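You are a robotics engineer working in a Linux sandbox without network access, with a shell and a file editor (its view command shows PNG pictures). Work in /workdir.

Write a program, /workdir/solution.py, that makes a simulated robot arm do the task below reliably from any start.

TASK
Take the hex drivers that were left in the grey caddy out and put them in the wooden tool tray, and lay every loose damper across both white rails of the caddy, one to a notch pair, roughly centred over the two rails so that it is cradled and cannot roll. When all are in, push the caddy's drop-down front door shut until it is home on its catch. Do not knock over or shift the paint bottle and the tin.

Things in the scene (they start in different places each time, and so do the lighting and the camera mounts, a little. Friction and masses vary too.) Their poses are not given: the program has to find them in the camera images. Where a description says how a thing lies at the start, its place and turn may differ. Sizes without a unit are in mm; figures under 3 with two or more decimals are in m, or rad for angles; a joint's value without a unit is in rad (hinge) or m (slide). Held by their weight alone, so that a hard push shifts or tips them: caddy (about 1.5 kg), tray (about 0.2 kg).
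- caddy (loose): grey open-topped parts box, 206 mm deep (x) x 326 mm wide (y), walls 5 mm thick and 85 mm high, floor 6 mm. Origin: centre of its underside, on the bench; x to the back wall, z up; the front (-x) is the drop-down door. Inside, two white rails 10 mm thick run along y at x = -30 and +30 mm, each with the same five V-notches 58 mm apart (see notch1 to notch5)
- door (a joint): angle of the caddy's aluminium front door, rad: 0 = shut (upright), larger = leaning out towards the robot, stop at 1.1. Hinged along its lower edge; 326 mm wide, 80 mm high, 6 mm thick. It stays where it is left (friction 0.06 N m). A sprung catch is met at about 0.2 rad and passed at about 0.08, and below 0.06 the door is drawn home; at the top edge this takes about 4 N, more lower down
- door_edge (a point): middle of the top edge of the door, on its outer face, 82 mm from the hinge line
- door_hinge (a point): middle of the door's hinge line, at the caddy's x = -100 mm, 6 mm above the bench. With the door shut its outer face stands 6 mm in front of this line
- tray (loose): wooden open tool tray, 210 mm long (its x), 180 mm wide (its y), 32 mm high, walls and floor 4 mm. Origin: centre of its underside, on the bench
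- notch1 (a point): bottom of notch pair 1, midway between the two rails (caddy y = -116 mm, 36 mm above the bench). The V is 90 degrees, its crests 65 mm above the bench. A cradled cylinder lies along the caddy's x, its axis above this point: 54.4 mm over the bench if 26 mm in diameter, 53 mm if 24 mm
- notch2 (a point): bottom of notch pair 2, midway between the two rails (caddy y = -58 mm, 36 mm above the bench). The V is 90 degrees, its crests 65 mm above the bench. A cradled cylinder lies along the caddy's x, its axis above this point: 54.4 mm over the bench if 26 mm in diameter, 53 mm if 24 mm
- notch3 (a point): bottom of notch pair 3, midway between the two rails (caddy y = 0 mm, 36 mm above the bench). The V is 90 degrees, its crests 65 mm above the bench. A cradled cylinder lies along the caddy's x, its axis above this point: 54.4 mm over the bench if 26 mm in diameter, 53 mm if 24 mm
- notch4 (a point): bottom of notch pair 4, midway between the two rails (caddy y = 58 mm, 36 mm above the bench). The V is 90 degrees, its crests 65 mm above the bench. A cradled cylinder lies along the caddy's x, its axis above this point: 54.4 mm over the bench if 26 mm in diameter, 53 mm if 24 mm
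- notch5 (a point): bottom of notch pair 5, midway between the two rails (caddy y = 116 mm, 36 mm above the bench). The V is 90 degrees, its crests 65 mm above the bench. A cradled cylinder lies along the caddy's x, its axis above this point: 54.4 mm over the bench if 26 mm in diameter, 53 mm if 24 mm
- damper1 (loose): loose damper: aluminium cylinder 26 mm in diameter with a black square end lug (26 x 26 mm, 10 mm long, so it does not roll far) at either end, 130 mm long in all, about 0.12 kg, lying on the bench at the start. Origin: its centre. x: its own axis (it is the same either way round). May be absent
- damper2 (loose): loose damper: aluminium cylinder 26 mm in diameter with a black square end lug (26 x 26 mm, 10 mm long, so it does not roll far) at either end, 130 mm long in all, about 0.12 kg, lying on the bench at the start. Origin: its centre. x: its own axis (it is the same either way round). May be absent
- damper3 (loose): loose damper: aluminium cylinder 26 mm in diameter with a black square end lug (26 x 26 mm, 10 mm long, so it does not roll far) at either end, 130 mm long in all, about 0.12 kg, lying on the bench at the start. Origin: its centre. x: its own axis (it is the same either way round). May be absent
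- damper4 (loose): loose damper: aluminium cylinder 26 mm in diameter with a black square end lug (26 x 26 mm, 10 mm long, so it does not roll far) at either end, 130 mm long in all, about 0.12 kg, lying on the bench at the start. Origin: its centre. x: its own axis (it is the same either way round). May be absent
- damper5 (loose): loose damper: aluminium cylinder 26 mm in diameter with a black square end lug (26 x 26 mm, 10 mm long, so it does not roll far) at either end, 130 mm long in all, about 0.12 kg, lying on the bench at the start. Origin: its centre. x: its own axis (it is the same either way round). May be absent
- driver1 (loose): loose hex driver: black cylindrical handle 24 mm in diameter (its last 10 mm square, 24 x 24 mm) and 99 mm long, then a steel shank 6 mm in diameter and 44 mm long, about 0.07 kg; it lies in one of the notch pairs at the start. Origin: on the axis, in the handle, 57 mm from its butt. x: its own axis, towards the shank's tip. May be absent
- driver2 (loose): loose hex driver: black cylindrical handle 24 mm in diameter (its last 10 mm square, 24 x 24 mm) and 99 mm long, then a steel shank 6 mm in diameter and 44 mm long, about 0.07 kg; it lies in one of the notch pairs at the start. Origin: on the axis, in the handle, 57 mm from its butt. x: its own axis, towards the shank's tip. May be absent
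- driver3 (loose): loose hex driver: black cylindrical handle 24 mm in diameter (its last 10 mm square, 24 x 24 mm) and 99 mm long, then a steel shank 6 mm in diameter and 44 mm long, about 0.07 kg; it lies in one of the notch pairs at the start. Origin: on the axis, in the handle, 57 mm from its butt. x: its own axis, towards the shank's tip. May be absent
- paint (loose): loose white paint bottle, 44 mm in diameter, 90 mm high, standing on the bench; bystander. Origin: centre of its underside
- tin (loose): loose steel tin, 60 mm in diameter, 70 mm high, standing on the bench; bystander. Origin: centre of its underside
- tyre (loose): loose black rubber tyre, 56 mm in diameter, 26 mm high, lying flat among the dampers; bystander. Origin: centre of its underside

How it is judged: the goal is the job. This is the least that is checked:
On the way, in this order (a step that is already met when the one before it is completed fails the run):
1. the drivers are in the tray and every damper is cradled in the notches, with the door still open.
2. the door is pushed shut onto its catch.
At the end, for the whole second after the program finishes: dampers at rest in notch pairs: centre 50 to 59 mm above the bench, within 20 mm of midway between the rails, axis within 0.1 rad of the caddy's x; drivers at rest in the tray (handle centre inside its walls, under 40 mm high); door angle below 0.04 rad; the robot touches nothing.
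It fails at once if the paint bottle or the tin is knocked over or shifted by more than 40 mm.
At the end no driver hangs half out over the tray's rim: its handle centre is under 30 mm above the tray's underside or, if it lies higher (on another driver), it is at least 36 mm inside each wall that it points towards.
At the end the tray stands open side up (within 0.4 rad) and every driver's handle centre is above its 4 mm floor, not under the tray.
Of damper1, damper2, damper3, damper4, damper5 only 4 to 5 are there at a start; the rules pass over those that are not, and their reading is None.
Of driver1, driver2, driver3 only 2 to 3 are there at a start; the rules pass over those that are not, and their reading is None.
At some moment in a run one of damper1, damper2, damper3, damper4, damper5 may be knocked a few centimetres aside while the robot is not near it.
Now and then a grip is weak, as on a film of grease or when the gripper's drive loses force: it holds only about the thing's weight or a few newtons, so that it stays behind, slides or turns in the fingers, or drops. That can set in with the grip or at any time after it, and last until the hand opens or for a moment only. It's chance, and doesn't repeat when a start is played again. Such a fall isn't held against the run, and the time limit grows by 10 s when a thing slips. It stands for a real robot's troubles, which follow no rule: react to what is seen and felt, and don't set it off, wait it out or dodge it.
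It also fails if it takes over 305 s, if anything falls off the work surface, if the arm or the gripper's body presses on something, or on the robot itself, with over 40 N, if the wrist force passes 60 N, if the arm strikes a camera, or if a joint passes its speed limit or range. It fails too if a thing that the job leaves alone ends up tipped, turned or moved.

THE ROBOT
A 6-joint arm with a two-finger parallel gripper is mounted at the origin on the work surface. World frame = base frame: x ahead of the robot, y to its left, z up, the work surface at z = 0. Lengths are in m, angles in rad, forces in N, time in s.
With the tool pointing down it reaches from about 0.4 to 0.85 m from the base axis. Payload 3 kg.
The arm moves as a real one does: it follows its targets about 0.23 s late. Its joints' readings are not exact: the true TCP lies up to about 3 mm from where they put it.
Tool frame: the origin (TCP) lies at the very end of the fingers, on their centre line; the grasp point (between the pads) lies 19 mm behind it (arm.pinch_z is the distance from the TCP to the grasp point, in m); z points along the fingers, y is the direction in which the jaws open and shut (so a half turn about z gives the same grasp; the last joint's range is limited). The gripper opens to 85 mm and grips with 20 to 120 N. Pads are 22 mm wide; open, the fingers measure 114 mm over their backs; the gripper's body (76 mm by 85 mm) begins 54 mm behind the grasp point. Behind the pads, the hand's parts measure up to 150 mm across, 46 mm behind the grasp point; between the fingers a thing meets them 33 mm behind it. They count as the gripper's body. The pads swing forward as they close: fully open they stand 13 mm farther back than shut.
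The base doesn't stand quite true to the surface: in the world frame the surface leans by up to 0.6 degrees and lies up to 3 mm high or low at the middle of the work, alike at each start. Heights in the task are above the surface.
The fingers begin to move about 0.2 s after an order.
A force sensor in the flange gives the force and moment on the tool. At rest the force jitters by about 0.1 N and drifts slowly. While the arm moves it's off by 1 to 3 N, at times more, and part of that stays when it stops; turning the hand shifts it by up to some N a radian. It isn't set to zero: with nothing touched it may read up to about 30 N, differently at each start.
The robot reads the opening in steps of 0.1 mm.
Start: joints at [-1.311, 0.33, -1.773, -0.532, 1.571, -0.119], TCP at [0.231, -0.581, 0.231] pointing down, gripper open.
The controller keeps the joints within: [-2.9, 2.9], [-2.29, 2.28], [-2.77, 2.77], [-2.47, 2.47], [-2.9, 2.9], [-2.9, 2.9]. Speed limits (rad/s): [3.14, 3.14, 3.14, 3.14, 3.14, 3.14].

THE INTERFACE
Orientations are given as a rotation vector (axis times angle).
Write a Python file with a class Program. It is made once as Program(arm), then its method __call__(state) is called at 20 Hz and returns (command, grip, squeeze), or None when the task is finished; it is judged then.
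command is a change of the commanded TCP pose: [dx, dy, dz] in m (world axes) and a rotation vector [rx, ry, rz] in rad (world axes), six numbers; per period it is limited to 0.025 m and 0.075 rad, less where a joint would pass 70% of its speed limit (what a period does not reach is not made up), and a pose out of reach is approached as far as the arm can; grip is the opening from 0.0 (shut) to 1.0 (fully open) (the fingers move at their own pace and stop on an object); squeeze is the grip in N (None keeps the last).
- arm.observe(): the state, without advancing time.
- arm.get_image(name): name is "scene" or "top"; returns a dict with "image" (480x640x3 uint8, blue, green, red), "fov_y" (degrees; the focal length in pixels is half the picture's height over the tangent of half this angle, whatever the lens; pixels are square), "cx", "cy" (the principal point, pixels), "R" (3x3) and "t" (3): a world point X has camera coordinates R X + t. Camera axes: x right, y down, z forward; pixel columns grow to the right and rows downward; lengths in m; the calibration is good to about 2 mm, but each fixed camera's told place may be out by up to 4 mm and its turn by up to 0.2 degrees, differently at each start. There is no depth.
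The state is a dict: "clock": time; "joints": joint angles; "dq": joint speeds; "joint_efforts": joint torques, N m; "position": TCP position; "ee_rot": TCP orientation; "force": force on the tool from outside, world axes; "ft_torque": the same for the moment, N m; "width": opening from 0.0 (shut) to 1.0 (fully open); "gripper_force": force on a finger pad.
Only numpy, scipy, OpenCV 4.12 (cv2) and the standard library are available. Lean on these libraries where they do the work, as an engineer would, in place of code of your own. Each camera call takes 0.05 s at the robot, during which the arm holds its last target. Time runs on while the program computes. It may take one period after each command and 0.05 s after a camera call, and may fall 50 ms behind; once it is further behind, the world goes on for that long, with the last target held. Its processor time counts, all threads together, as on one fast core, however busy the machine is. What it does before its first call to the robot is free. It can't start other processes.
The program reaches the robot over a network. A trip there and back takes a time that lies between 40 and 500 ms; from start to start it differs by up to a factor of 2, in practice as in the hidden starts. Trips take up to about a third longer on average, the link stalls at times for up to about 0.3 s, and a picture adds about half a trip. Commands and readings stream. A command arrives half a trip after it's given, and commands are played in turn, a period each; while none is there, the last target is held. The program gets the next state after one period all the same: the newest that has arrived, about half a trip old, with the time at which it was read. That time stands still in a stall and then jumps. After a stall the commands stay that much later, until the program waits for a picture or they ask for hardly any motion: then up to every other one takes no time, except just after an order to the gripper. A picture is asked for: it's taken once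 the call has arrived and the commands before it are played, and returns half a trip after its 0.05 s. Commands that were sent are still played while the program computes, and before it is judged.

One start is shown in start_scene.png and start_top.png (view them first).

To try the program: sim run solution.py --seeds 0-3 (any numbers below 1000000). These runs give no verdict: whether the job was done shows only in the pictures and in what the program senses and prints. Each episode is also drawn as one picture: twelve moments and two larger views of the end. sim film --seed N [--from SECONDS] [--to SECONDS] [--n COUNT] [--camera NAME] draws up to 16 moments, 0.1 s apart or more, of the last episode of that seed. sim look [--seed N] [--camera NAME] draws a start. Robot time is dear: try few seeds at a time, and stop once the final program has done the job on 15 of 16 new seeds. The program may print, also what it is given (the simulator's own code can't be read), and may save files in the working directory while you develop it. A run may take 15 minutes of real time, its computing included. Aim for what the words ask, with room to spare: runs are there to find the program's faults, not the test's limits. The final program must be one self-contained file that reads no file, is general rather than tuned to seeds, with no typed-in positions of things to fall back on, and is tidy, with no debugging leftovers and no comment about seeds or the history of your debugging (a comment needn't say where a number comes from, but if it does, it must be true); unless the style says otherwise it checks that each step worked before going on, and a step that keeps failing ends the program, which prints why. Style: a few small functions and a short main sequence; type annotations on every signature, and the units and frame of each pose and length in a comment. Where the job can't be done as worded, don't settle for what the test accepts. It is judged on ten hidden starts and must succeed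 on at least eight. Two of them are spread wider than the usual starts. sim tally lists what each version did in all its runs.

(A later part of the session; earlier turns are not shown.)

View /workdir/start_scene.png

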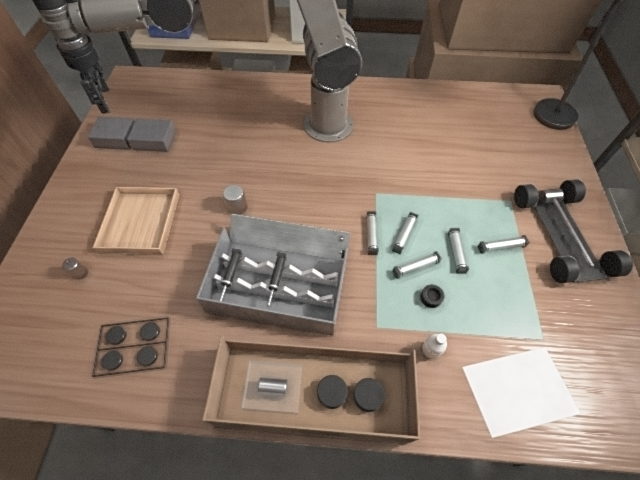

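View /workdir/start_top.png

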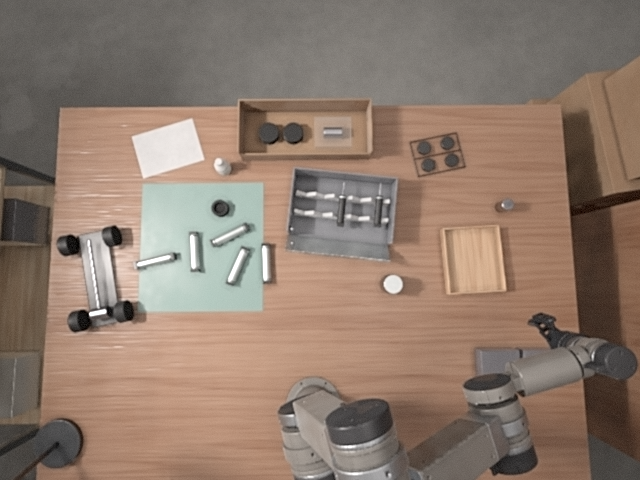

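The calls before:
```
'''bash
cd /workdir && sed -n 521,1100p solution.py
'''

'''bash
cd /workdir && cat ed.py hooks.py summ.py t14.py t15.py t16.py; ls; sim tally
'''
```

```text


def clearance(points: Array, prisms: list[Array]) -> Array:
    """Distance (m) from each point to the nearest prism, negative inside one."""
    least = np.full(points.shape[:-1], 0.05)
    flat = points.reshape(-1, 3)
    low, high = flat.min(0) - 0.02, flat.max(0) + 0.02
    for p in prisms:
        if np.linalg.norm(p[:2] - p[:2].clip(low[:2], high[:2])) < np.hypot(*p[3:5]) + p[6]:
            local = to_local(p, points)
            x, y = np.abs(local[..., 0]) - p[3], np.abs(local[..., 1]) - p[4]
            aside = np.hypot(x.clip(0), y.clip(0)) + np.maximum(x, y).clip(max=0) - p[6]
            above = local[..., 2] - p[5]
            least = np.minimum(least, np.where(above > 0, np.hypot(aside.clip(0), above), aside))
    return least


class Scene:
    """Where everything is. The views are (top, scene), taken with the hand at the lookout."""

    def __init__(self, views: list[View], empty: list[View]) -> None:
        """Find everything; empty are views with the arm out of the way."""
        self.first = views
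        self.adopt(views, None)
        carton, score = find_box(views, CARTON_SIZE, lambda p: ~within(self.caddy, CADDY_HALF, p))
        self.fixed = [prism(carton, CARTON_SIZE, CARTON_SIZE[2] + 0.005)] if score > 0.08 else []
        taken = self.fixed + [prism(self.caddy, CADDY_HALF, CADDY_Z)]

        def free(points: Array, margin: float = 0.008) -> Array:
            return clearance(points * [1, 1, 0], taken) > margin

        self.tray, score = find_box(views, TRAY_SIZE, free)
        if score < 0.08:
            raise Failure("the tray cannot be made out in the pictures")
        drivers = best_rods(notch_rods(views, DRIVER, self.caddy), DRIVER.most, 0.25)
        finds = [rod for rod in search_rods(views, DAMPER, free) if is_loose_damper(views[0], rod)]
        dampers = best_rods(finds, DAMPER.most, 0.33)
        if len(drivers) < 2 or len(dampers) < 4:
            raise Failure(f"only {len(drivers)} drivers and {len(dampers)} dampers can be made out")
        self.rods, self.counts = drivers + dampers, {DRIVER: len(drivers), DAMPER: len(dampers)}
        taken += [rod_prism(rod) for rod in dampers] + self.caddy_parts()
        self.fixed += find_round_things(empty + views, lambda points: free(points, 0.018))

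    def adopt(self, views: list[View], guess: Array | None) -> None:
        """Take new views and find the caddy in them."""
        self.views, self.caddy = views, find_caddy(views, guess)
        for view in views:
            view.mark_hidden(self.caddy)

    def update(self, views: list[View]) -> None:
        """Find the loose things again: where they were, in the notches, or where the view has changed."""
        self.adopt(views, self.caddy)
        self.tray, _ = fit_box(views, TRAY_SIZE, self.tray)
        changed, rods = changed_since(self.first[0], views[0]), []
        for kind, count in self.counts.items():
            found = [slide_rod(views, kind, rod.pose) for rod in self.rods if rod.kind is kind]
            found += notch_rods(views, kind, self.caddy) + search_rods(views, kind, changed)
            found = [rod for rod in found if self.is_possible(rod)]
            self.counts[kind] = max(count, len(best_rods(found, kind.most, 0.7)))
            rods += best_rods(found, self.counts[kind], 0.33)
        self.rods = rods
        for rod in rods:
            for pose, half, floor in ((self.tray, TRAY_SIZE, TRAY_WALL), (self.caddy, CADDY_HALF, CADDY_FLOOR)):
                if within(pose, half, rod.pose[:3]):
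                    rod.pose[2] = max(rod.pose[2], floor + rod.kind.radius)

    def is_possible(self, rod: Rod) -> bool:
        """False for the caddy's look-alikes: its walls, rails and door edge, and faint shadows in it."""
        if rod.score < 0.46 and within(self.caddy, CADDY_HALF, rod.pose[:3]):
            return False
        edge = door_edge(self.caddy[3])
        solids = [*walls(self.caddy, CADDY_HALF, CADDY_Z + 0.01, 0.005)[:3], *self.rails(),
                  part(self.caddy, (edge[0] + 0.003, 0), (0.003, CADDY_HALF[1]), edge[2] + 0.01)]
        return bool(np.mean(clearance(rod.spine(), solids) < 0.007) < 0.55)

    def door(self) -> Array:
        """A prism around the door and the space that it overhangs."""
        edge = door_edge(self.caddy[3])
        depth = (HINGE_X - edge[0]) / 2
        return part(self.caddy, (HINGE_X - depth, 0), (depth, CADDY_HALF[1]), edge[2] + 0.005)

    def rails(self) -> list[Array]:
        return [part(self.caddy, (x, 0), (0.005, 0.145), CREST_Z) for x in (-RAIL_X, RAIL_X)]

    def caddy_parts(self) -> list[Array]:
        return [*walls(self.caddy, CADDY_HALF, CADDY_Z, 0.005)[:3], *self.rails(), self.door(),
                part(self.caddy, (0, 0), CADDY_HALF, CADDY_FLOOR)]

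    def obstacles(self, but: Rod | None = None) -> list[Array]:
        return [*self.fixed, *self.caddy_parts(), *walls(self.tray, TRAY_SIZE, TRAY_SIZE[2], TRAY_WALL),
                *(rod_prism(rod) for rod in self.rods if rod is not but)]

    def is_home(self, rod: Rod) -> bool:
        """Whether a driver lies inside the tray, or a damper is cradled and centred."""
        if rod.kind is DRIVER:
            return bool(within(self.tray, TRAY_SIZE, rod.spine()).all() and rod.at(-0.022)[2] < 0.027)
        x, y, z = to_local(self.caddy, rod.pose[:3])
        return bool(abs(x) < 0.014 and np.abs(y - NOTCH_Y).min() < 0.006 and abs(z - CRADLE_Z) < 0.011
                    and abs(np.sin(rod.pose[3] - self.caddy[2])) < 0.08 and abs(rod.pose[4]) < 0.1)

    def is_complete(self) -> bool:
        return len(self.rods) == sum(self.counts.values())

    def strays(self) -> list[Rod]:
        """The rods to deal with next: drivers go before dampers."""
        strays = [rod for rod in self.rods if not self.is_home(rod)]
        return [rod for rod in strays if rod.kind is DRIVER] or strays

    def seats(self, kind: Kind) -> Array:
        """Poses (x, y, z, yaw, 0) in which a rod may be left, the preferred ones first."""
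        if kind is DAMPER:
            frame, local = self.caddy, grid([0], NOTCH_Y, [CRADLE_Z], [0])
        else:
            z = TRAY_WALL + kind.radius + 0.001
            frame, local = self.tray, np.r_[grid([0], [-0.049, 0, 0.049, -0.036, 0.036, -0.02, 0.02], [z], [0]),
                                            grid(np.linspace(-0.064, 0.064, 9), [0], [z], [np.pi / 2])]
        return np.c_[from_local(frame, local[:, :3]), frame[2] + local[:, 3], np.zeros(len(local))]


# ---------------------------------------------------------------------------- planning

@dataclass
class Grasp:
    """A hand pose around a rod."""
    position: Array  # TCP (m)
    turn: Rotation  # tool frame to world frame
    opening: float  # of the jaws while they are clear of the rod (m)
    along: float  # from the rod's middle to the jaws, along the tool's x (m)
    depth: float  # from the rod's axis to the TCP, along the tool's z (m)
    lean: float  # of the hand along the rod, about the tool's y (rad)
    room: float  # least clearance of the hand (m)
    merit: float


def hand_turn(yaw: Any, rise: Any = 0.0, tilt: Any = 0.0) -> Rotation:
    """The hand pointing down with its x at this yaw and climb angle, then tilted about that x."""
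    return Rotation.from_euler("ZYX", np.stack(np.broadcast_arrays(yaw, -rise, np.pi + tilt), -1))


def facing(poses: Array) -> Array:
    """+1 for rods whose own direction suits the wrist's range, -1 where the reverse does."""
    return np.where(np.cos(poses[..., 3] - np.arctan2(poses[..., 1], poses[..., 0]) / 2) >= 0, 1, -1)


def hand_points(openings: Array) -> Array:
    """Points (m, tool frame) on the outside of the hand, a set for each opening (m)."""
    outline = np.array(FINGER_OUTLINE) + (openings[:, None, None] / 2) * [1, 0]
    outline = np.concatenate([outline, np.broadcast_to(KNUCKLE, (len(openings), 1, 2))], axis=1)
    knots = [0, 0.5, 1, 2, 2.33, 2.67, 3, 3.33, 3.67, 4, 4.17, 4.33, 4.5, 4.67, 4.83, 5]
    y, back = np.moveaxis(interpolate.interp1d(range(6), outline, axis=1)(knots), -1, 0)
    z, half_width = -back - retreat(openings)[:, None], np.where(back > 0.04, 0.015, 0.011)
    links = [np.stack([sx * half_width, sy * y, z], -1) for sx in (-1, 0, 1) for sy in (-1, 1)]
    swept = [np.linspace(links[k][:, 0], links[k + 1][:, 0], 14, axis=1) for k in (0, 4)]  # by the closing tips
    body = grid([-0.038, 0.038], np.linspace(-0.04, 0.04, 5), [-0.073])
    return np.concatenate([*links, *swept, np.broadcast_to(body, (len(openings), *body.shape))], axis=1)


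def reachable(positions: Array, turns: Rotation) -> Array:
    """Whether the elbow and the next joint stay in range; link lengths (m) fitted to the arm's readings."""
    tool = turns.apply(UP)
    wrist = positions - 0.2269 * tool
    distance = np.hypot(wrist[..., 0], wrist[..., 1])
    base = np.arctan2(wrist[..., 1], wrist[..., 0]) - np.arcsin(0.0742 / distance)
    forearm = np.arctan2(-tool[..., 2], tool[..., 0] * np.cos(base) + tool[..., 1] * np.sin(base))
    out = np.sqrt(distance**2 - 0.0742**2) - 0.232 * np.sin(forearm)
    up = wrist[..., 2] - 0.2755 - 0.232 * np.cos(forearm)
    elbow = np.arccos(np.clip((out**2 + up**2 - 0.3619**2 - 0.3148**2) / (2 * 0.3619 * 0.3148), -1, 1))
    shoulder = np.arctan2(out, up) - np.arctan2(0.3148 * np.sin(elbow), 0.3619 + 0.3148 * np.cos(elbow))
    return (elbow > 0.25) & (elbow < 2.75) & (np.abs(forearm - shoulder - elbow) < 2.44)


def best_grasp(kind: Kind, poses: Array, options: Array, cost: Array, prisms: list[Array]) -> Grasp:
    """The roomiest of the options, less their cost (m).

    Rows of options are (along, depth, lean, tilt, gap at one pad, gap at the other) for the rods
    at poses; tilt (rad) is about the rod's axis.
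    """
    along, depth, lean, tilt, gap_a, gap_b = options.T
    sign = facing(poses)
    square = hand_turn(poses[:, 3] + np.pi * (sign < 0), (sign * poses[:, 4]).clip(-0.6, 0.6), tilt)
    turns = square * Rotation.from_rotvec(np.outer(lean, [0, 1, 0]))
    positions = poses[:, :3] + square.apply(np.c_[along, (gap_a - gap_b) / 2, 0 * along]) + turns.apply(np.outer(depth, UP))
    openings = 2 * kind.radius + gap_a + gap_b
    room = np.full(len(options), ROOM)
    for opening in (openings, np.full_like(openings, 2 * kind.radius)):
        points = positions[:, None] + hand_points(opening) @ turns.as_matrix().transpose(0, 2, 1)
        room = np.minimum(room, clearance(points, prisms).min(1))
        room = np.minimum(room, 2.5 * points[..., 2].min(1) - 0.001)  # the bench's height is known best
    above = positions * [1, 1, 0] + TRAVEL_Z * UP
    room[~(reachable(positions, turns) & reachable(above, turns))] = -1
    merit = room - cost - 0.006 * np.abs(tilt) - 0.01 * np.abs(lean) - (room <= 0.001)
    k = merit.argmax()
    return Grasp(positions[k], turns[k], openings[k], along[k], depth[k], lean[k], room[k], merit[k])


def plan_pick(rod: Rod, prisms: list[Array], rng: np.random.Generator) -> Grasp:
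    """The safest grasp on a rod; rng breaks near ties, so that a retry differs."""
    raised = rod.pose[2] > 0.03
    gaps = [(g, g) for g in (0.003, 0.005, 0.008, 0.011)]
    if not raised:  # closing off centre drags the rod away from an obstacle
        gaps += [pair[::way] for pair in ((0.005, 0.015), (0.005, 0.035)) for way in (1, -1)]
    offset, depth, tilt, pair = grid(np.linspace(-1, 1, 9) * rod.kind.leeway,
                                     [0.014, 0.009, 0.005] if raised else [0.009, 0.005],
                                     [0, -0.12, 0.12, -0.22, 0.22, -0.32, 0.32], range(len(gaps))).T
    gap = np.array(gaps)[pair.astype(int)]
    cost = (0.12 * np.abs(offset) - 0.4 * depth + 0.06 * np.abs(gap[:, 0] - gap[:, 1])
            + 0.7 * np.maximum(ROOM - gap.min(1), 0) - 0.05 * gap.min(1) + rng.uniform(0, 0.0004, len(gap)))
    along, poses, grasps = facing(rod.pose) * rod.kind.balance + offset, np.tile(rod.pose, (len(gap), 1)), []
    for lean in (0.0, -0.3, 0.3):  # leaning reaches closer to the base
        grasps.append(best_grasp(rod.kind, poses, np.c_[along, depth, 0 * tilt + lean, tilt, gap], cost, prisms))
        if grasps[0].room > 0.003:
            break
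    return max(grasps, key=lambda grasp: grasp.merit)


def plan_place(scene: Scene, rod: Rod, held: Grasp) -> Grasp:
    """Where and how to let go of a rod held like this: just above a seat, higher if the hand needs it."""
    others = [rod_prism(other) for other in scene.rods if other is not rod]
    seats = np.array([seat for seat in scene.seats(rod.kind)
                      if clearance(Rod(rod.kind, seat).spine(), others).min() > rod.kind.radius + 0.005])
    if not len(seats):
        raise Failure(f"there is no free place for a {rod.kind.name}")
    index, slide, drop, tilt = grid(range(len(seats)), [0, -0.005, 0.005], [0.004, 0.024],
                                    [0, -0.12, 0.12, -0.24, 0.24, -0.36, 0.36]).T
    poses = seats[index.astype(int)]
    poses[:, :3] += slide[:, None] * rod_axes(poses) + drop[:, None] * UP
    options = np.tile([held.along, held.depth, held.lean, 0, 0.0035, 0.0035], (len(index), 1))
    options[:, 3] = tilt
    cost = 0.005 * np.sqrt(index) + 0.3 * np.abs(slide) + 0.3 * drop
    return best_grasp(rod.kind, poses, options, cost, scene.obstacles(rod))


def plan_draw_out(scene: Scene, rod: Rod, grasp: Grasp) -> Array:
    """The shortest level shift (m) that brings a gripped rod out from under the door; mostly zero."""
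    length, heading = grid(np.arange(0, 0.06, 0.01), np.arange(12) * np.pi / 6).T
    shifts = np.c_[length * np.cos(heading), length * np.sin(heading), 0 * length]
    spines = rod.spine() + shifts[:, None]
    overhang = np.minimum(clearance(spines, [scene.door()]).min(1) - rod.kind.radius - 0.008, 0)
    if overhang[0] == 0 or rod.pose[2] > 0.03:
        return np.zeros(3)
    hand = grasp.position + grasp.turn.apply(hand_points(np.array([2 * rod.kind.radius]))[0])
    prisms = scene.obstacles(rod)
    room = np.minimum(clearance(hand + shifts[:, None], prisms).min(1),
                      clearance(spines, prisms).min(1) - rod.kind.radius)
    return shifts[(overhang + np.minimum(room, 0.004) - 0.1 * length).argmax()]


def plan_nudges(scene: Scene, rod: Rod, rng: np.random.Generator) -> Iterator[tuple[float, Array, Rotation]]:
    """Ways to push a boxed-in rod lengthwise with the shut fingers to where it can be gripped.

    Each is (merit, TCP start and end in m, hand orientation).
    """
    prisms, hand, reach = scene.obstacles(rod), hand_points(np.zeros(1))[0], rod.kind.half_length
    lean, tilt, aside = grid([0, -0.25, 0.25, -0.45, 0.45], [0, -0.35, 0.35], [0, -0.004, 0.004]).T
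    for way, veer, distance in grid([-1, 1], [0, -0.13, 0.13], [0.04, 0.07, 0.11, 0.15, 0.19]):
        heading = rod.pose[3] + veer + np.pi * (way < 0)  # veering, it slides along what it lies against
        frame = np.r_[rod.at(-way * reach)[:2], heading]  # at the end that is pushed
        ahead = from_local(frame, grid(2 * reach + np.linspace(0, distance, 20), [0], [rod.pose[2]]))
< truncated lines 259-285 >
...l(scene.caddy, path + [-0.016 * lean, y, 0.008 * lean])
        turn = hand_turn(scene.caddy[2], -lean)
        room = min(clearance(positions[:, None] + turn.apply(hand), prisms).min(), 0.015)
        if room > 0.001 and reachable(positions, turn).all():
            ways.append((room - 0.05 * abs(y) - 0.02 * lean, positions, turn))
    if not ways:
        raise Failure("the hand cannot get in front of the door")
    return max(ways, key=lambda way: way[0])[1:]


# ------------------------------------------------------------------------------ motion

class Robot:
    """The commanded pose and the moves built on it."""

    def __init__(self, arm: Any) -> None:
        self.arm, self.state = arm, arm.observe()
        self.position, self.turn = self.measured()  # commanded TCP (m) and tool orientation
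        self.opening = STROKE  # commanded (m)
        self.shifts = np.zeros((2, 2))  # of the top and scene cameras (pixels)

    def measured(self) -> tuple[Array, Rotation]:
        return to_bench(self.state["position"]), Rotation.from_rotvec(self.state["ee_rot"])

    def width(self) -> float:
        """The measured opening (m)."""
        return self.state["width"] * STROKE

    def shots(self) -> list[list[dict[str, Any]]]:
        return [[self.arm.get_image(name) for _ in range(2)] for name in ("top", "scene")]

    def views(self, shots: list[list[dict[str, Any]]]) -> list[View]:
        return [View(*camera) for camera in zip(shots, self.shifts)]

    def step(self, position: Array, turn: Rotation) -> Array:
        """The command that takes the commanded pose to this one."""
        command = np.r_[to_world(position) - to_world(self.position), (turn * self.turn.inv()).as_rotvec()]
        self.position, self.turn = position, turn
        return command

    def wait(self, seconds: float, until: Callable[[], bool] = lambda: False) -> Steps:
        for _ in range(round(seconds / PERIOD)):
            if until():
                return
            yield np.zeros(6)

    def move(self, path: Array, turn: Rotation | None = None, speed: float = 0.35,
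             stop: Callable[[], bool] = lambda: False) -> Steps:
        """Move to a position, or through rows of them (m), at up to speed (m/s). False if stopped."""
        path, first = np.vstack([self.position, path]), self.turn
        way = np.r_[0, np.cumsum(np.linalg.norm(np.diff(path, axis=0), axis=1))]
        spin = np.zeros(3) if turn is None else (turn * first.inv()).as_rotvec()
        periods = max(way[-1] / speed, np.linalg.norm(spin) / 1.1) / PERIOD
        pace = np.convolve(np.ones(int(periods) + 1), np.ones(2 + int(20 * speed)))  # eases in and out
        for share in np.cumsum(pace) / pace.sum():
            if stop():
                return False
            position = np.array([np.interp(share * way[-1], way, column) for column in path.T])
            yield self.step(position, Rotation.from_rotvec(share * spin) * first)
        return True

    def settle(self) -> Steps:
        """Wait for the arm to arrive, and make up any part of a command that it dropped."""
        position, turn = self.position, self.turn

        def arrived() -> bool:
            at, facing_now = self.measured()
            return np.linalg.norm(at - position) < ARRIVED and (facing_now * turn.inv()).magnitude() < 0.008

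        for _ in range(3):
            yield from self.wait(2.0, arrived)
            if arrived():
                return
            self.position, self.turn = self.measured()
            yield from self.move(position, turn, 0.05)
        raise Failure("the arm does not reach its commanded pose")

    def feel(self, position: Array, speed: float, limit: float, abort: Callable[[], bool] = lambda: False) -> Steps:
        """Move to a position (m). If the force changes by limit (N), or on abort, back off and return False."""
        start, rest = self.position, self.state["force"]

        def halted() -> bool:
            return np.linalg.norm(self.state["force"] - rest) > limit or abort()

        if (yield from self.move(position, speed=speed, stop=halted)):
            yield from self.wait(1.5, lambda: halted() or np.linalg.norm(self.measured()[0] - position) < ARRIVED)
        if not halted():
            return True
        back = self.measured()[0] + 0.003 * unit(start - position) - self.position
        yield self.step(self.position + back * min(1, 0.024 / np.linalg.norm(back)), self.turn)
        yield from self.wait(0.5)
        return False

    def rise(self, speed: float = 0.2) -> Steps:
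        yield from self.move(np.r_[self.position[:2], max(TRAVEL_Z, self.position[2])], speed=speed)

    def set_jaws(self, opening: float) -> Steps:
        """Order an opening (m) and wait until the fingers reach it or bear on something."""
        self.opening = opening
        yield from self.wait(1.5, lambda: abs(self.width() - opening) < 0.001
                             or (opening == 0 and self.state["gripper_force"] > SQUEEZE / 2))
        yield from self.wait(0.2)

    def holds(self, kind: Kind) -> bool:
        return abs(self.width() - 2 * kind.radius) < 0.008


# --------------------------------------------------------------------------------- job

def calibrate(robot: Robot) -> Steps:
    """Correct both cameras against the fingers. Returns views without the arm in the way."""
    empty, fits = robot.shots(), []
    robot.opening = LOOKOUT_OPENING
    yield from robot.move(SHOW_HAND + [0.02, -0.3, 0.01], hand_turn(-np.pi / 2))
    for lean in (0.9, -0.9):  # mirrored, so that an error in the fingers' length cancels
        yield from robot.move(SHOW_HAND, Rotation.from_rotvec([lean, 0, 0]) * hand_turn(-np.pi / 2))
        yield from robot.settle()
        pairs = zip(robot.views(robot.shots()), robot.views(empty))
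        robot.state = robot.arm.observe()
        fits.append([np.append(*finger_shift(*pair, *robot.measured(), robot.width())) for pair in pairs])
    fits = np.array(fits)  # pose, camera, (u, v, match)
    trusted = fits[..., 2:] > 0.75
    if not trusted.any(0).all():
        raise Failure("the fingers cannot be made out in the pictures")
    robot.shifts = (fits[..., :2] * trusted).sum(0) / trusted.sum(0)
    return robot.views(empty)


def look(robot: Robot) -> Steps:
    """Go to the lookout and return fresh views."""
    yield from robot.rise()
    robot.opening = LOOKOUT_OPENING
    yield from robot.move(LOOKOUT, hand_turn(0.0))
    yield from robot.settle()
    return robot.views(robot.shots())


def still_there(robot: Robot, scene: Scene, rod: Rod, grasp: Grasp) -> Steps:
    """Come close to a rod without hiding it from the scene camera, and see that it has not moved."""
    away = unit((rod.pose[:3] - scene.views[1].eye) * [1, 1, 0])
    post = np.r_[grasp.position[:2], TRAVEL_Z + 0.02] + 0.05 * away
    post[:2] *= max(1, LOOKOUT[0] / np.hypot(*post[:2]))
    yield from robot.move(post, grasp.turn)
    before = slide_rod(scene.views[1:], rod.kind, rod.pose)
    view = View([robot.arm.get_image("scene")], robot.shifts[1])
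    view.mark_hidden(scene.caddy)
    now = slide_rod([view], rod.kind, before.pose)
    return now.score > before.score - 0.45 and np.linalg.norm(now.spine() - before.spine(), axis=1).max() < 0.008


def pick(robot: Robot, scene: Scene, rod: Rod, grasp: Grasp) -> Steps:
    """Grip the rod and lift it. Returns what went wrong, if anything."""
    yield from robot.move(np.r_[grasp.position[:2], TRAVEL_Z], grasp.turn)
    yield from robot.move(grasp.position + (grasp.depth + rod.kind.radius + 0.008) * UP, speed=0.12)
    yield from robot.settle()
    sure = grasp.room > 0.003 and abs(rod.pose[4]) < 0.1
    if not (yield from robot.feel(grasp.position, 0.03 if sure else FEELING_SPEED, 5.0)):
        return "the fingers were blocked on the way down"
    yield from robot.set_jaws(0.0)
    if not robot.holds(rod.kind):
        yield from robot.set_jaws(max(grasp.opening, robot.width() + 0.006))
        return "the fingers did not close on it"
    shift = plan_draw_out(scene, rod, grasp)
    if shift.any():
        yield from robot.move(robot.position + shift + 0.004 * UP, speed=0.05)
    yield from robot.rise(0.12)
    return None


def set_down(robot: Robot, kind: Kind, place: Grasp) -> Steps:
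    """Lower the held rod and let go. Returns False, still holding it, if it is blocked high up."""
    def lost() -> bool:
        return not robot.holds(kind)

    def loose() -> bool:
        return robot.width() < 2 * kind.radius - 0.003 or robot.state["gripper_force"] < SQUEEZE / 2

    yield from robot.settle()
    above = place.position + (place.depth + kind.radius + 0.004) * UP  # shut fingers would clear a fallen rod
    if not (yield from robot.feel(above, 0.08, 14.0, lost)) and not lost():
        return False
    if not loose() and not (yield from robot.feel(place.position, 0.025, 12.0, loose)):
        if not loose() and robot.position[2] > place.position[2] + 0.018:
            return False
    yield from robot.set_jaws(place.opening)
    return True


def carry(robot: Robot, scene: Scene, kind: Kind, grasp: Grasp, place: Grasp) -> Steps:
    """Take the held rod to its place. Returns what went wrong, if anything.

    Over the caddy it travels square to the rails and midway between them, so that
    a rod that drops there falls into the notches.
    """
    stops = [(place.position, place.turn)]
    start, end = to_local(scene.caddy, grasp.position), to_local(scene.caddy, place.position)
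    gate = CADDY_HALF[1] + 0.05
    if kind is DAMPER and abs(start[1]) > gate:
        stops.insert(0, (from_local(scene.caddy, [end[0], np.sign(start[1]) * gate, 0]), place.turn))
    elif kind is DRIVER and abs(start[1]) < CADDY_HALF[1] < gate < abs(end[1]):
        stops.insert(0, (from_local(scene.caddy, [start[0], np.sign(end[1]) * gate, 0]), grasp.turn))
    for position, turn in stops:
        if not (yield from robot.move(np.r_[position[:2], TRAVEL_Z], turn, 0.25, lambda: not robot.holds(kind))):
            return "it slipped out of the fingers"
    if (yield from set_down(robot, kind, place)):
        return None
    yield from robot.rise()
    yield from robot.move(np.r_[grasp.position[:2], TRAVEL_Z], grasp.turn, 0.25)
    if not (yield from set_down(robot, kind, replace(grasp, position=grasp.position + 0.004 * UP))):
        yield from robot.set_jaws(grasp.opening)
    return "it was blocked on the way down, and was taken back"


def nudge(robot: Robot, path: Array, turn: Rotation) -> Steps:
    """Push with the shut fingers from the path's start to its end (m). Returns what went wrong, if anything."""
    robot.opening = 0.0
    yield from robot.move(np.r_[path[0, :2], TRAVEL_Z], turn)
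    yield from robot.move(path[0] + 0.026 * UP, speed=0.12)
    yield from robot.settle()
    if (yield from robot.feel(path[0], FEELING_SPEED, 5.0)) and (yield from robot.feel(path[1], 0.03, 7.0)):
        yield from robot.move(path[1] + 0.004 * unit(path[0] - path[1]), speed=0.03)
        return None
    return "a nudge was blocked"


def sweep_blind_strip(robot: Robot, scene: Scene, rng: np.random.Generator) -> Steps:
    """Push a lost rod out of the strip behind the caddy's side wall that neither camera sees."""
    side = -np.sign(to_local(scene.caddy, scene.views[0].eye)[1])
    middle = from_local(scene.caddy, [0, side * (CADDY_HALF[1] + 0.018), DRIVER.radius])
    strip = Rod(replace(DRIVER, half_length=CADDY_HALF[0]), np.r_[middle, scene.caddy[2], 0])
    nudges = list(plan_nudges(scene, strip, rng))
    if nudges:
        yield from nudge(robot, *max(nudges, key=lambda way: way[0])[1:])
    return "a driver or a damper was nowhere to be seen"


def move_one(robot: Robot, scene: Scene, rng: np.random.Generator, recheck: bool) -> Steps:
    """Take the stray rod that is easiest to grip to its place. Returns what went wrong, if anything."""
    def urgency(plan: tuple[Rod, Grasp]) -> float:
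        rod, grasp = plan  # the uppermost first, then the one with the least way to go
        goal = scene.tray if rod.kind is DRIVER else scene.caddy
        return grasp.merit + 0.1 * round(rod.pose[2], 2) - 0.01 * np.linalg.norm(rod.pose[:2] - goal[:2])

    plans = [(rod, plan_pick(rod, scene.obstacles(rod), rng)) for rod in scene.strays()]
    if all(grasp.room < 0.003 for _, grasp in plans):
        nudges = [way for rod, _ in plans if rod.pose[2] < 0.03 for way in plan_nudges(scene, rod, rng)]
        if nudges:
            return (yield from nudge(robot, *max(nudges, key=lambda way: way[0])[1:]))
    plans = [(rod, grasp) for rod, grasp in plans if grasp.room > 0.001]
    if not plans:
        return f"there is no room to grip a {scene.strays()[0].kind.name}"
    rod, grasp = max(plans, key=urgency)
    place = plan_place(scene, rod, grasp)
    if place.room <= 0.001:
        return f"there is no room to set a {rod.kind.name} down"
    robot.opening = grasp.opening
    if recheck and rod.kind is DAMPER and not (yield from still_there(robot, scene, rod, grasp)):
        return "a damper seems to have moved"
    trouble = (yield from pick(robot, scene, rod, grasp)) or (yield from carry(robot, scene, rod.kind, grasp, place))
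    return trouble and f"{rod.kind.name}: {trouble}"


def shut_door(robot: Robot, scene: Scene, retries: int) -> Steps:
    """Push the door through its catch, then feel for it at home.

    The catch can take more force than the bench's friction bears, so the push is
    brisk enough for the caddy's inertia to hold it, and brisker on each retry.
    """
    path, turn = plan_push(scene, 0.002 * retries)
    ahead = np.array([np.cos(scene.caddy[2]), np.sin(scene.caddy[2]), 0])
    robot.opening = 0.0
    yield from robot.move(np.r_[path[0, :2], TRAVEL_Z], turn)
    yield from robot.move(path[0], speed=0.08)
    yield from robot.settle()
    rest = robot.state["force"]

    def resistance() -> float:
        return (rest - robot.state["force"]) @ ahead

    yield from robot.move(path[1:], speed=0.11 + 0.03 * retries, stop=lambda: resistance() > 20)
    yield from robot.wait(0.7, lambda: resistance() > 20)
    yield from robot.move(robot.position + 0.010 * ahead, speed=0.004, stop=lambda: resistance() > 2.7)
    yield from robot.move(robot.position - 0.015 * ahead, speed=0.05)


def run(robot: Robot) -> Steps:
    """Look, do the next thing, and look again, until a look shows the job done."""
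    empty = yield from calibrate(robot)
    scene = Scene((yield from look(robot)), empty)
    rng, most_home, setbacks, pushes, trouble = np.random.default_rng(0), 0, 0, 0, None
    while setbacks < TRIES:
        if scene.strays():
            trouble = yield from move_one(robot, scene, rng, recheck=trouble is None)
        elif not scene.is_complete():
            trouble = yield from sweep_blind_strip(robot, scene, rng)
        elif scene.caddy[3] > 0.11:  # after a push the door is either home or short of the catch at 0.2
```

```text
s=open('solution.py').read()
def rep(a,b):
    global s
    assert s.count(a)==1,(s.count(a),a)
    s=s.replace(a,b)
def between(a,b,new):
    global s
    i=s.index(a);j=s.index(b,i);s=s[:i]+new+s[j:]
def save(): open('solution.py','w').write(s); open('dev.py','w').write(s+open('hooks.py').read())

# ---- development logging
import pickle as _pk, os as _os
np.set_printoptions(precision=1,suppress=True,linewidth=220)
_id=f"{_os.getpid()}"; _R={}; _looks=[]; _log=[]
def _t(): return f"{_R['r'].state['clock']:6.1f}"
_shots=Robot.shots
def _s(self):
    o=_shots(self); _looks.append(dict(shots=o,t=self.state['clock'])); return o
Robot.shots=_s
def _show(S):
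    _looks[-1].update(shifts=_R['r'].shifts,caddy=S.caddy,tray=S.tray,rods=[(r.kind.name,r.pose,r.score) for r in S.rods])
    def f(r):
        h=S.is_home(r); l=to_local(S.tray if r.kind is DRIVER and within(S.tray,TRAY_SIZE,r.pose[:3]) else S.caddy,r.pose[:3])*1e3
        return f"{r.kind.name[1]}{'*' if h else ''}({l[0]:.0f},{l[1]:.0f},{l[2]:.0f}{f' p{r.pose[4]:.2f}' if abs(r.pose[4])>.05 else ''})={r.score:.2f}"
    print(_t(),f"L{len(_looks)-1} c({S.caddy[0]*1e3:.0f},{S.caddy[1]*1e3:.0f},{S.caddy[2]:.3f},d{S.caddy[3]:.2f})",*map(f,sorted(S.rods,key=lambda r:(r.kind.name,r.pose[1]))))
_i=Scene.__init__;_u=Scene.update
def _i2(S,*a): _i(S,*a); print('id',_id,'shifts',_R['r'].shifts.ravel()); _show(S)
def _u2(S,*a): _u(S,*a); _show(S)
Scene.__init__=_i2;Scene.update=_u2
_pp=plan_place
def _g(G): return f"[room {G.room*1e3:.1f} al {G.along*1e3:.0f} d {G.depth*1e3:.0f} op {G.opening*1e3:.0f} tilt {np.arccos(min(1,-G.turn.apply(UP)[2])):.2f}]"
def plan_place(S,r,h):
    p=_pp(S,r,h)
    if min(h.room,p.room)<.0065 or h.depth<.008: print('        tight',_g(h),_g(p))
    return p
_P=Program
class Program(_P):
    def __init__(s,arm): super().__init__(arm); _R['r']=s.robot
    def __call__(s,st):
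        g=s.steps; n=[]
        while g is not None and hasattr(g,'gi_code'): n.append(g.gi_code.co_name); g=g.gi_yieldfrom
        _log.append(dict(st,cmd=s.robot.position,op=s.robot.opening,where='/'.join(n[1:])))
        k=len(_looks); o=super().__call__(st)
        if o is None or len(_looks)!=k or len(_log)%40==0: _pk.dump(_log,open(f'/workdir/data/log_{_id}.pkl','wb'))
        if o is None or len(_looks)!=k: _pk.dump(_looks[-1],open(f'/workdir/data/look_{_id}_{len(_looks)-1:02d}.pkl','wb'))
        return o
import re,sys
prev=set()
for l in open('out.txt'):
    m=re.match(r'\s*([\d.]+ L\d+ c\S+) (.*)',l)
    if not m: print(l.rstrip()); continue
    R=re.findall(r'([ar]\*?)\((-?\d+),(-?\d+),(-?\d+)([^)]*)\)=(\S+)',m[2])
    if ' L3 ' in l: prev=[]
    new=[r for r in R if not any(r[0]==p[0] and all(abs(int(r[i])-int(p[i]))<6 for i in (1,2,3)) for p in prev)]
    print('   ',m[1],f"{sum('*' in r[0] for r in R)}/{len(R)} min {min(r[5] for r in R)}",*[f"{r[0]}({r[1]},{r[2]},{r[3]}{r[4]})={r[5]}" for r in new]); prev=R
from replay import *
def f(a):
    V,V0,n=a
    V=[View(*x) for x in V];V0=[View(*x) for x in V0];rng=np.random.default_rng(0)
    t=time.process_time()
    try:S=Scene(V,V0)
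    except Failure as e: return f"{n} {e}"
    t=time.process_time()-t
    free=lambda p:clearance(p*[1,1,0],[S.fixed[0],prism(S.caddy,CADDY_HALF,.085)])>.008
    A=[r for r in best_rods(search_rods(V,DAMPER,free),7,0) if r.pose[2]<.02]
    F=np.array(S.fixed[1:]);F=F[(F[:,0]<.78)&(F[:,1]<.55)&(F[:,1]>-.35)]
    return f"{n} {list(S.counts.values())} {t:.1f}s "+' '.join(f"{(r.score+damper_score(V[0],r.pose[None])[0])/2:.2f}{'*' if is_loose_damper(V[0],r) else ' '}" for r in A).ljust(44)+f" room {min(plan_pick(r,S.obstacles(r),rng).room for r in S.rods)*1e3:.1f} "+' '.join(f"({x*100:.0f},{y*100:.0f},h{h*1e3:.0f})" for x,y,h in F[:,[0,1,5]])
J=[(list(zip(d['look'],d['shift'])),list(zip(d['start'],d['shift'])),i) for i,d in enumerate(pickle.load(open('data/cal.pkl','rb')))]
for i in sys.argv[1:]:
    d=pickle.load(open(f'data/look_{i}_03.pkl','rb'));e=pickle.load(open(f'data/look_{i}_00.pkl','rb'));sh=d.get('shifts',np.array([[-1.1,-.3],[.8,.3]]))
    J.append((list(zip(d['shots'],sh)),list(zip(e['shots'],sh)),i))
with Pool(4) as p: print(*p.map(f,J),sep='\n')
from replay import *
import u
def get(i):
    if i<100: d=pickle.load(open('data/cal.pkl','rb'))[i]; return d['look'],d['start'],d['shift']
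    d=pickle.load(open(f'data/look_{i}_03.pkl','rb'));e=pickle.load(open(f'data/look_{i}_00.pkl','rb'));return d['shots'],e['shots'],d.get('shifts',np.array([[-1.1,-.3],[.8,.3]]))
def f(i):
    a,b,sh=get(i);V=[View(*x) for x in zip(a,sh)];V0=[View(*x) for x in zip(b,sh)];S=Scene(V,V0);o=[]
    free=lambda p:clearance(p*[1,1,0],[S.fixed[0],prism(S.caddy,CADDY_HALF,.085)])>.008
    for r in best_rods(search_rods(V,DAMPER,free),7,.3):
        if not any(np.linalg.norm(r.pose[:2]-q.pose[:2])<.01 for q in S.rods): print(i,r.pose,round(r.score,2),[damper_score(v,r.pose[None]) for v in V],is_loose_damper(V[0],r))
    for v,s in zip(V,a):
        g=grid(.86-np.arange(330)*.0018,.66-np.arange(330)*.0018,[.04]).reshape(330,330,3);im=s[0]['image'].astype('f4')
        im=np.ascontiguousarray(np.stack([v.read(im[...,k],g) for k in range(3)],-1))
        for x,y,_,_,_,h,r in S.fixed[1:]: cv2.circle(im,(int((.66-y)/.0018),int((.86-x)/.0018)),int(r/.0018),(255,0,255) if h>.06 else (0,255,255) if h<.03 else (255,0,0))
        o.append(im)
    return o
if __name__=='__main__':
  with Pool(4) as p: o=sum(p.map(f,[int(a) for a in sys.argv[1:]]),[])
  cv2.imwrite('pics/a.png',u.grid(o,6).astype('uint8'))
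from t15 import *
def f(i):
    a,b,sh=get(i);V=[View(*x) for x in zip(a,sh)];V0=[View(*x) for x in zip(b,sh)];S=Scene(V,V0);o=f"{i:4d} "
    free=lambda p:clearance(p*[1,1,0],[S.fixed[0],prism(S.caddy,CADDY_HALF,.085)])>.008
    top=V[0];T=[];F=[]
    for r in best_rods(search_rods(V,DAMPER,free),7,.3):
        if r.pose[2]>.02: continue
        p=rod_patch(top,r.pose[None],np.linspace(-100,100,21),[-45,-35,-25,25,35,45],0)[0];L=top.read(top.light,p)
        c=(((L<np.log(100))|((L<np.log(170))&(top.read(top.colour,p)<.3)))&~top.hidden(p)).mean()
        (T if any(np.linalg.norm(r.pose[:2]-q.pose[:2])<.01 for q in S.rods) else F).append(c)
    o+=f"true {max(T):.2f} false {np.array(F)}".ljust(32)
    cell=.003;dist=np.hypot(*np.mgrid[-15:16,-15:16])*cell;P=plan_points(.04,cell);disc,ring=dist<.02,abs(dist-.031)<.005;k=ring/ring.sum()-disc/disc.sum()
    ok=(clearance(P*[1,1,0],[S.fixed[0],*S.caddy_parts(),*map(rod_prism,S.rods)])>.018)&(P[...,1]>0.08)&(P[...,1]<.56)&(P[...,0]>.28)&(P[...,0]<.82)
    for w in (0,.6):
        M=np.min([cv2.filter2D(v.read(v.colour-w*v.light,P),-1,k) for v in V+V0],0)*ok;o+=' | '
        for _ in range(3):
            j=np.unravel_index(M.argmax(),M.shape);o+=f"({P[j][0]*100:.0f},{P[j][1]*100:.0f}){M[j]:.2f} ";M[np.linalg.norm(P-P[j],axis=2)<.046]=0
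    return o
with Pool(4) as p: print(*p.map(f,list(range(16))+[1185,1187,1188,1191]),sep='\n')
an1.py
cap.py
data
dev.py
devdrop.py
door.py
doorpic.py
ed.py
exp1.py
exp2.py
exp3.py
hooks.py
inject.py
out.txt
p1.py
p2.py
pics
replay.py
show.py
slip.py
solution.py
start_scene.png
start_top.png
summ.py
t1.py
t10.py
t11.py
t12.py
t13.py
t14.py
t15.py
t16.py
t2.py
t3.py
t4.py
t5.py
t6.py
t7.py
t8.py
t9.py
u.py
vis.py
versions 1-1: 1 runs
version 2, cap.py: 15 runs, on seeds 1-15; peak wrist force 0 N, highest fall 0 mm, largest shift of a thing to be left alone 0 mm
version 3, exp1.py: 1 runs, on seeds 0; peak wrist force 60 N, highest fall 0 mm, largest shift of a thing to be left alone 0 mm
version 4, exp1.py: 1 runs, on seeds 0; peak wrist force 48 N, highest fall 0 mm, largest shift of a thing to be left alone 0 mm
version 5, exp2.py: 4 runs, on seeds 1-4; peak wrist force 38 N, highest fall 0 mm, largest shift of a thing to be left alone 0 mm
version 6, exp3.py: 16 runs, on seeds 0-15; peak wrist force 1 N, highest fall 0 mm, largest shift of a thing to be left alone 0 mm
version 7, dev.py: 2 runs, on seeds 0-1; peak wrist force 23 N, highest fall 2 mm, largest shift of a thing to be left alone 0 mm
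version 8, dev.py: 4 runs, on seeds 0-3; peak wrist force 10 N, highest fall 2 mm, largest shift of a thing to be left alone 0 mm
version 9, dev.py: 4 runs, on seeds 2,4-6; peak wrist force 9 N, highest fall 5 mm, largest shift of a thing to be left alone 0 mm
version 10, dev.py: 4 runs, on seeds 5-8; peak wrist force 6 N, highest fall 2 mm, largest shift of a thing to be left alone 0 mm
version 11, dev.py: 4 runs, on seeds 7-10; peak wrist force 9 N, highest fall 11 mm, largest shift of a thing to be left alone 0 mm
version 12, devdrop.py: 4 runs, on seeds 11-14; peak wrist force 18 N, highest fall 103 mm, largest shift of a thing to be left alone 0 mm
version 13, dev.py: 4 runs, on seeds 100-103; peak wrist force 5 N, highest fall 16 mm, largest shift of a thing to be left alone 0 mm
The program as it stands hasn't run.
```

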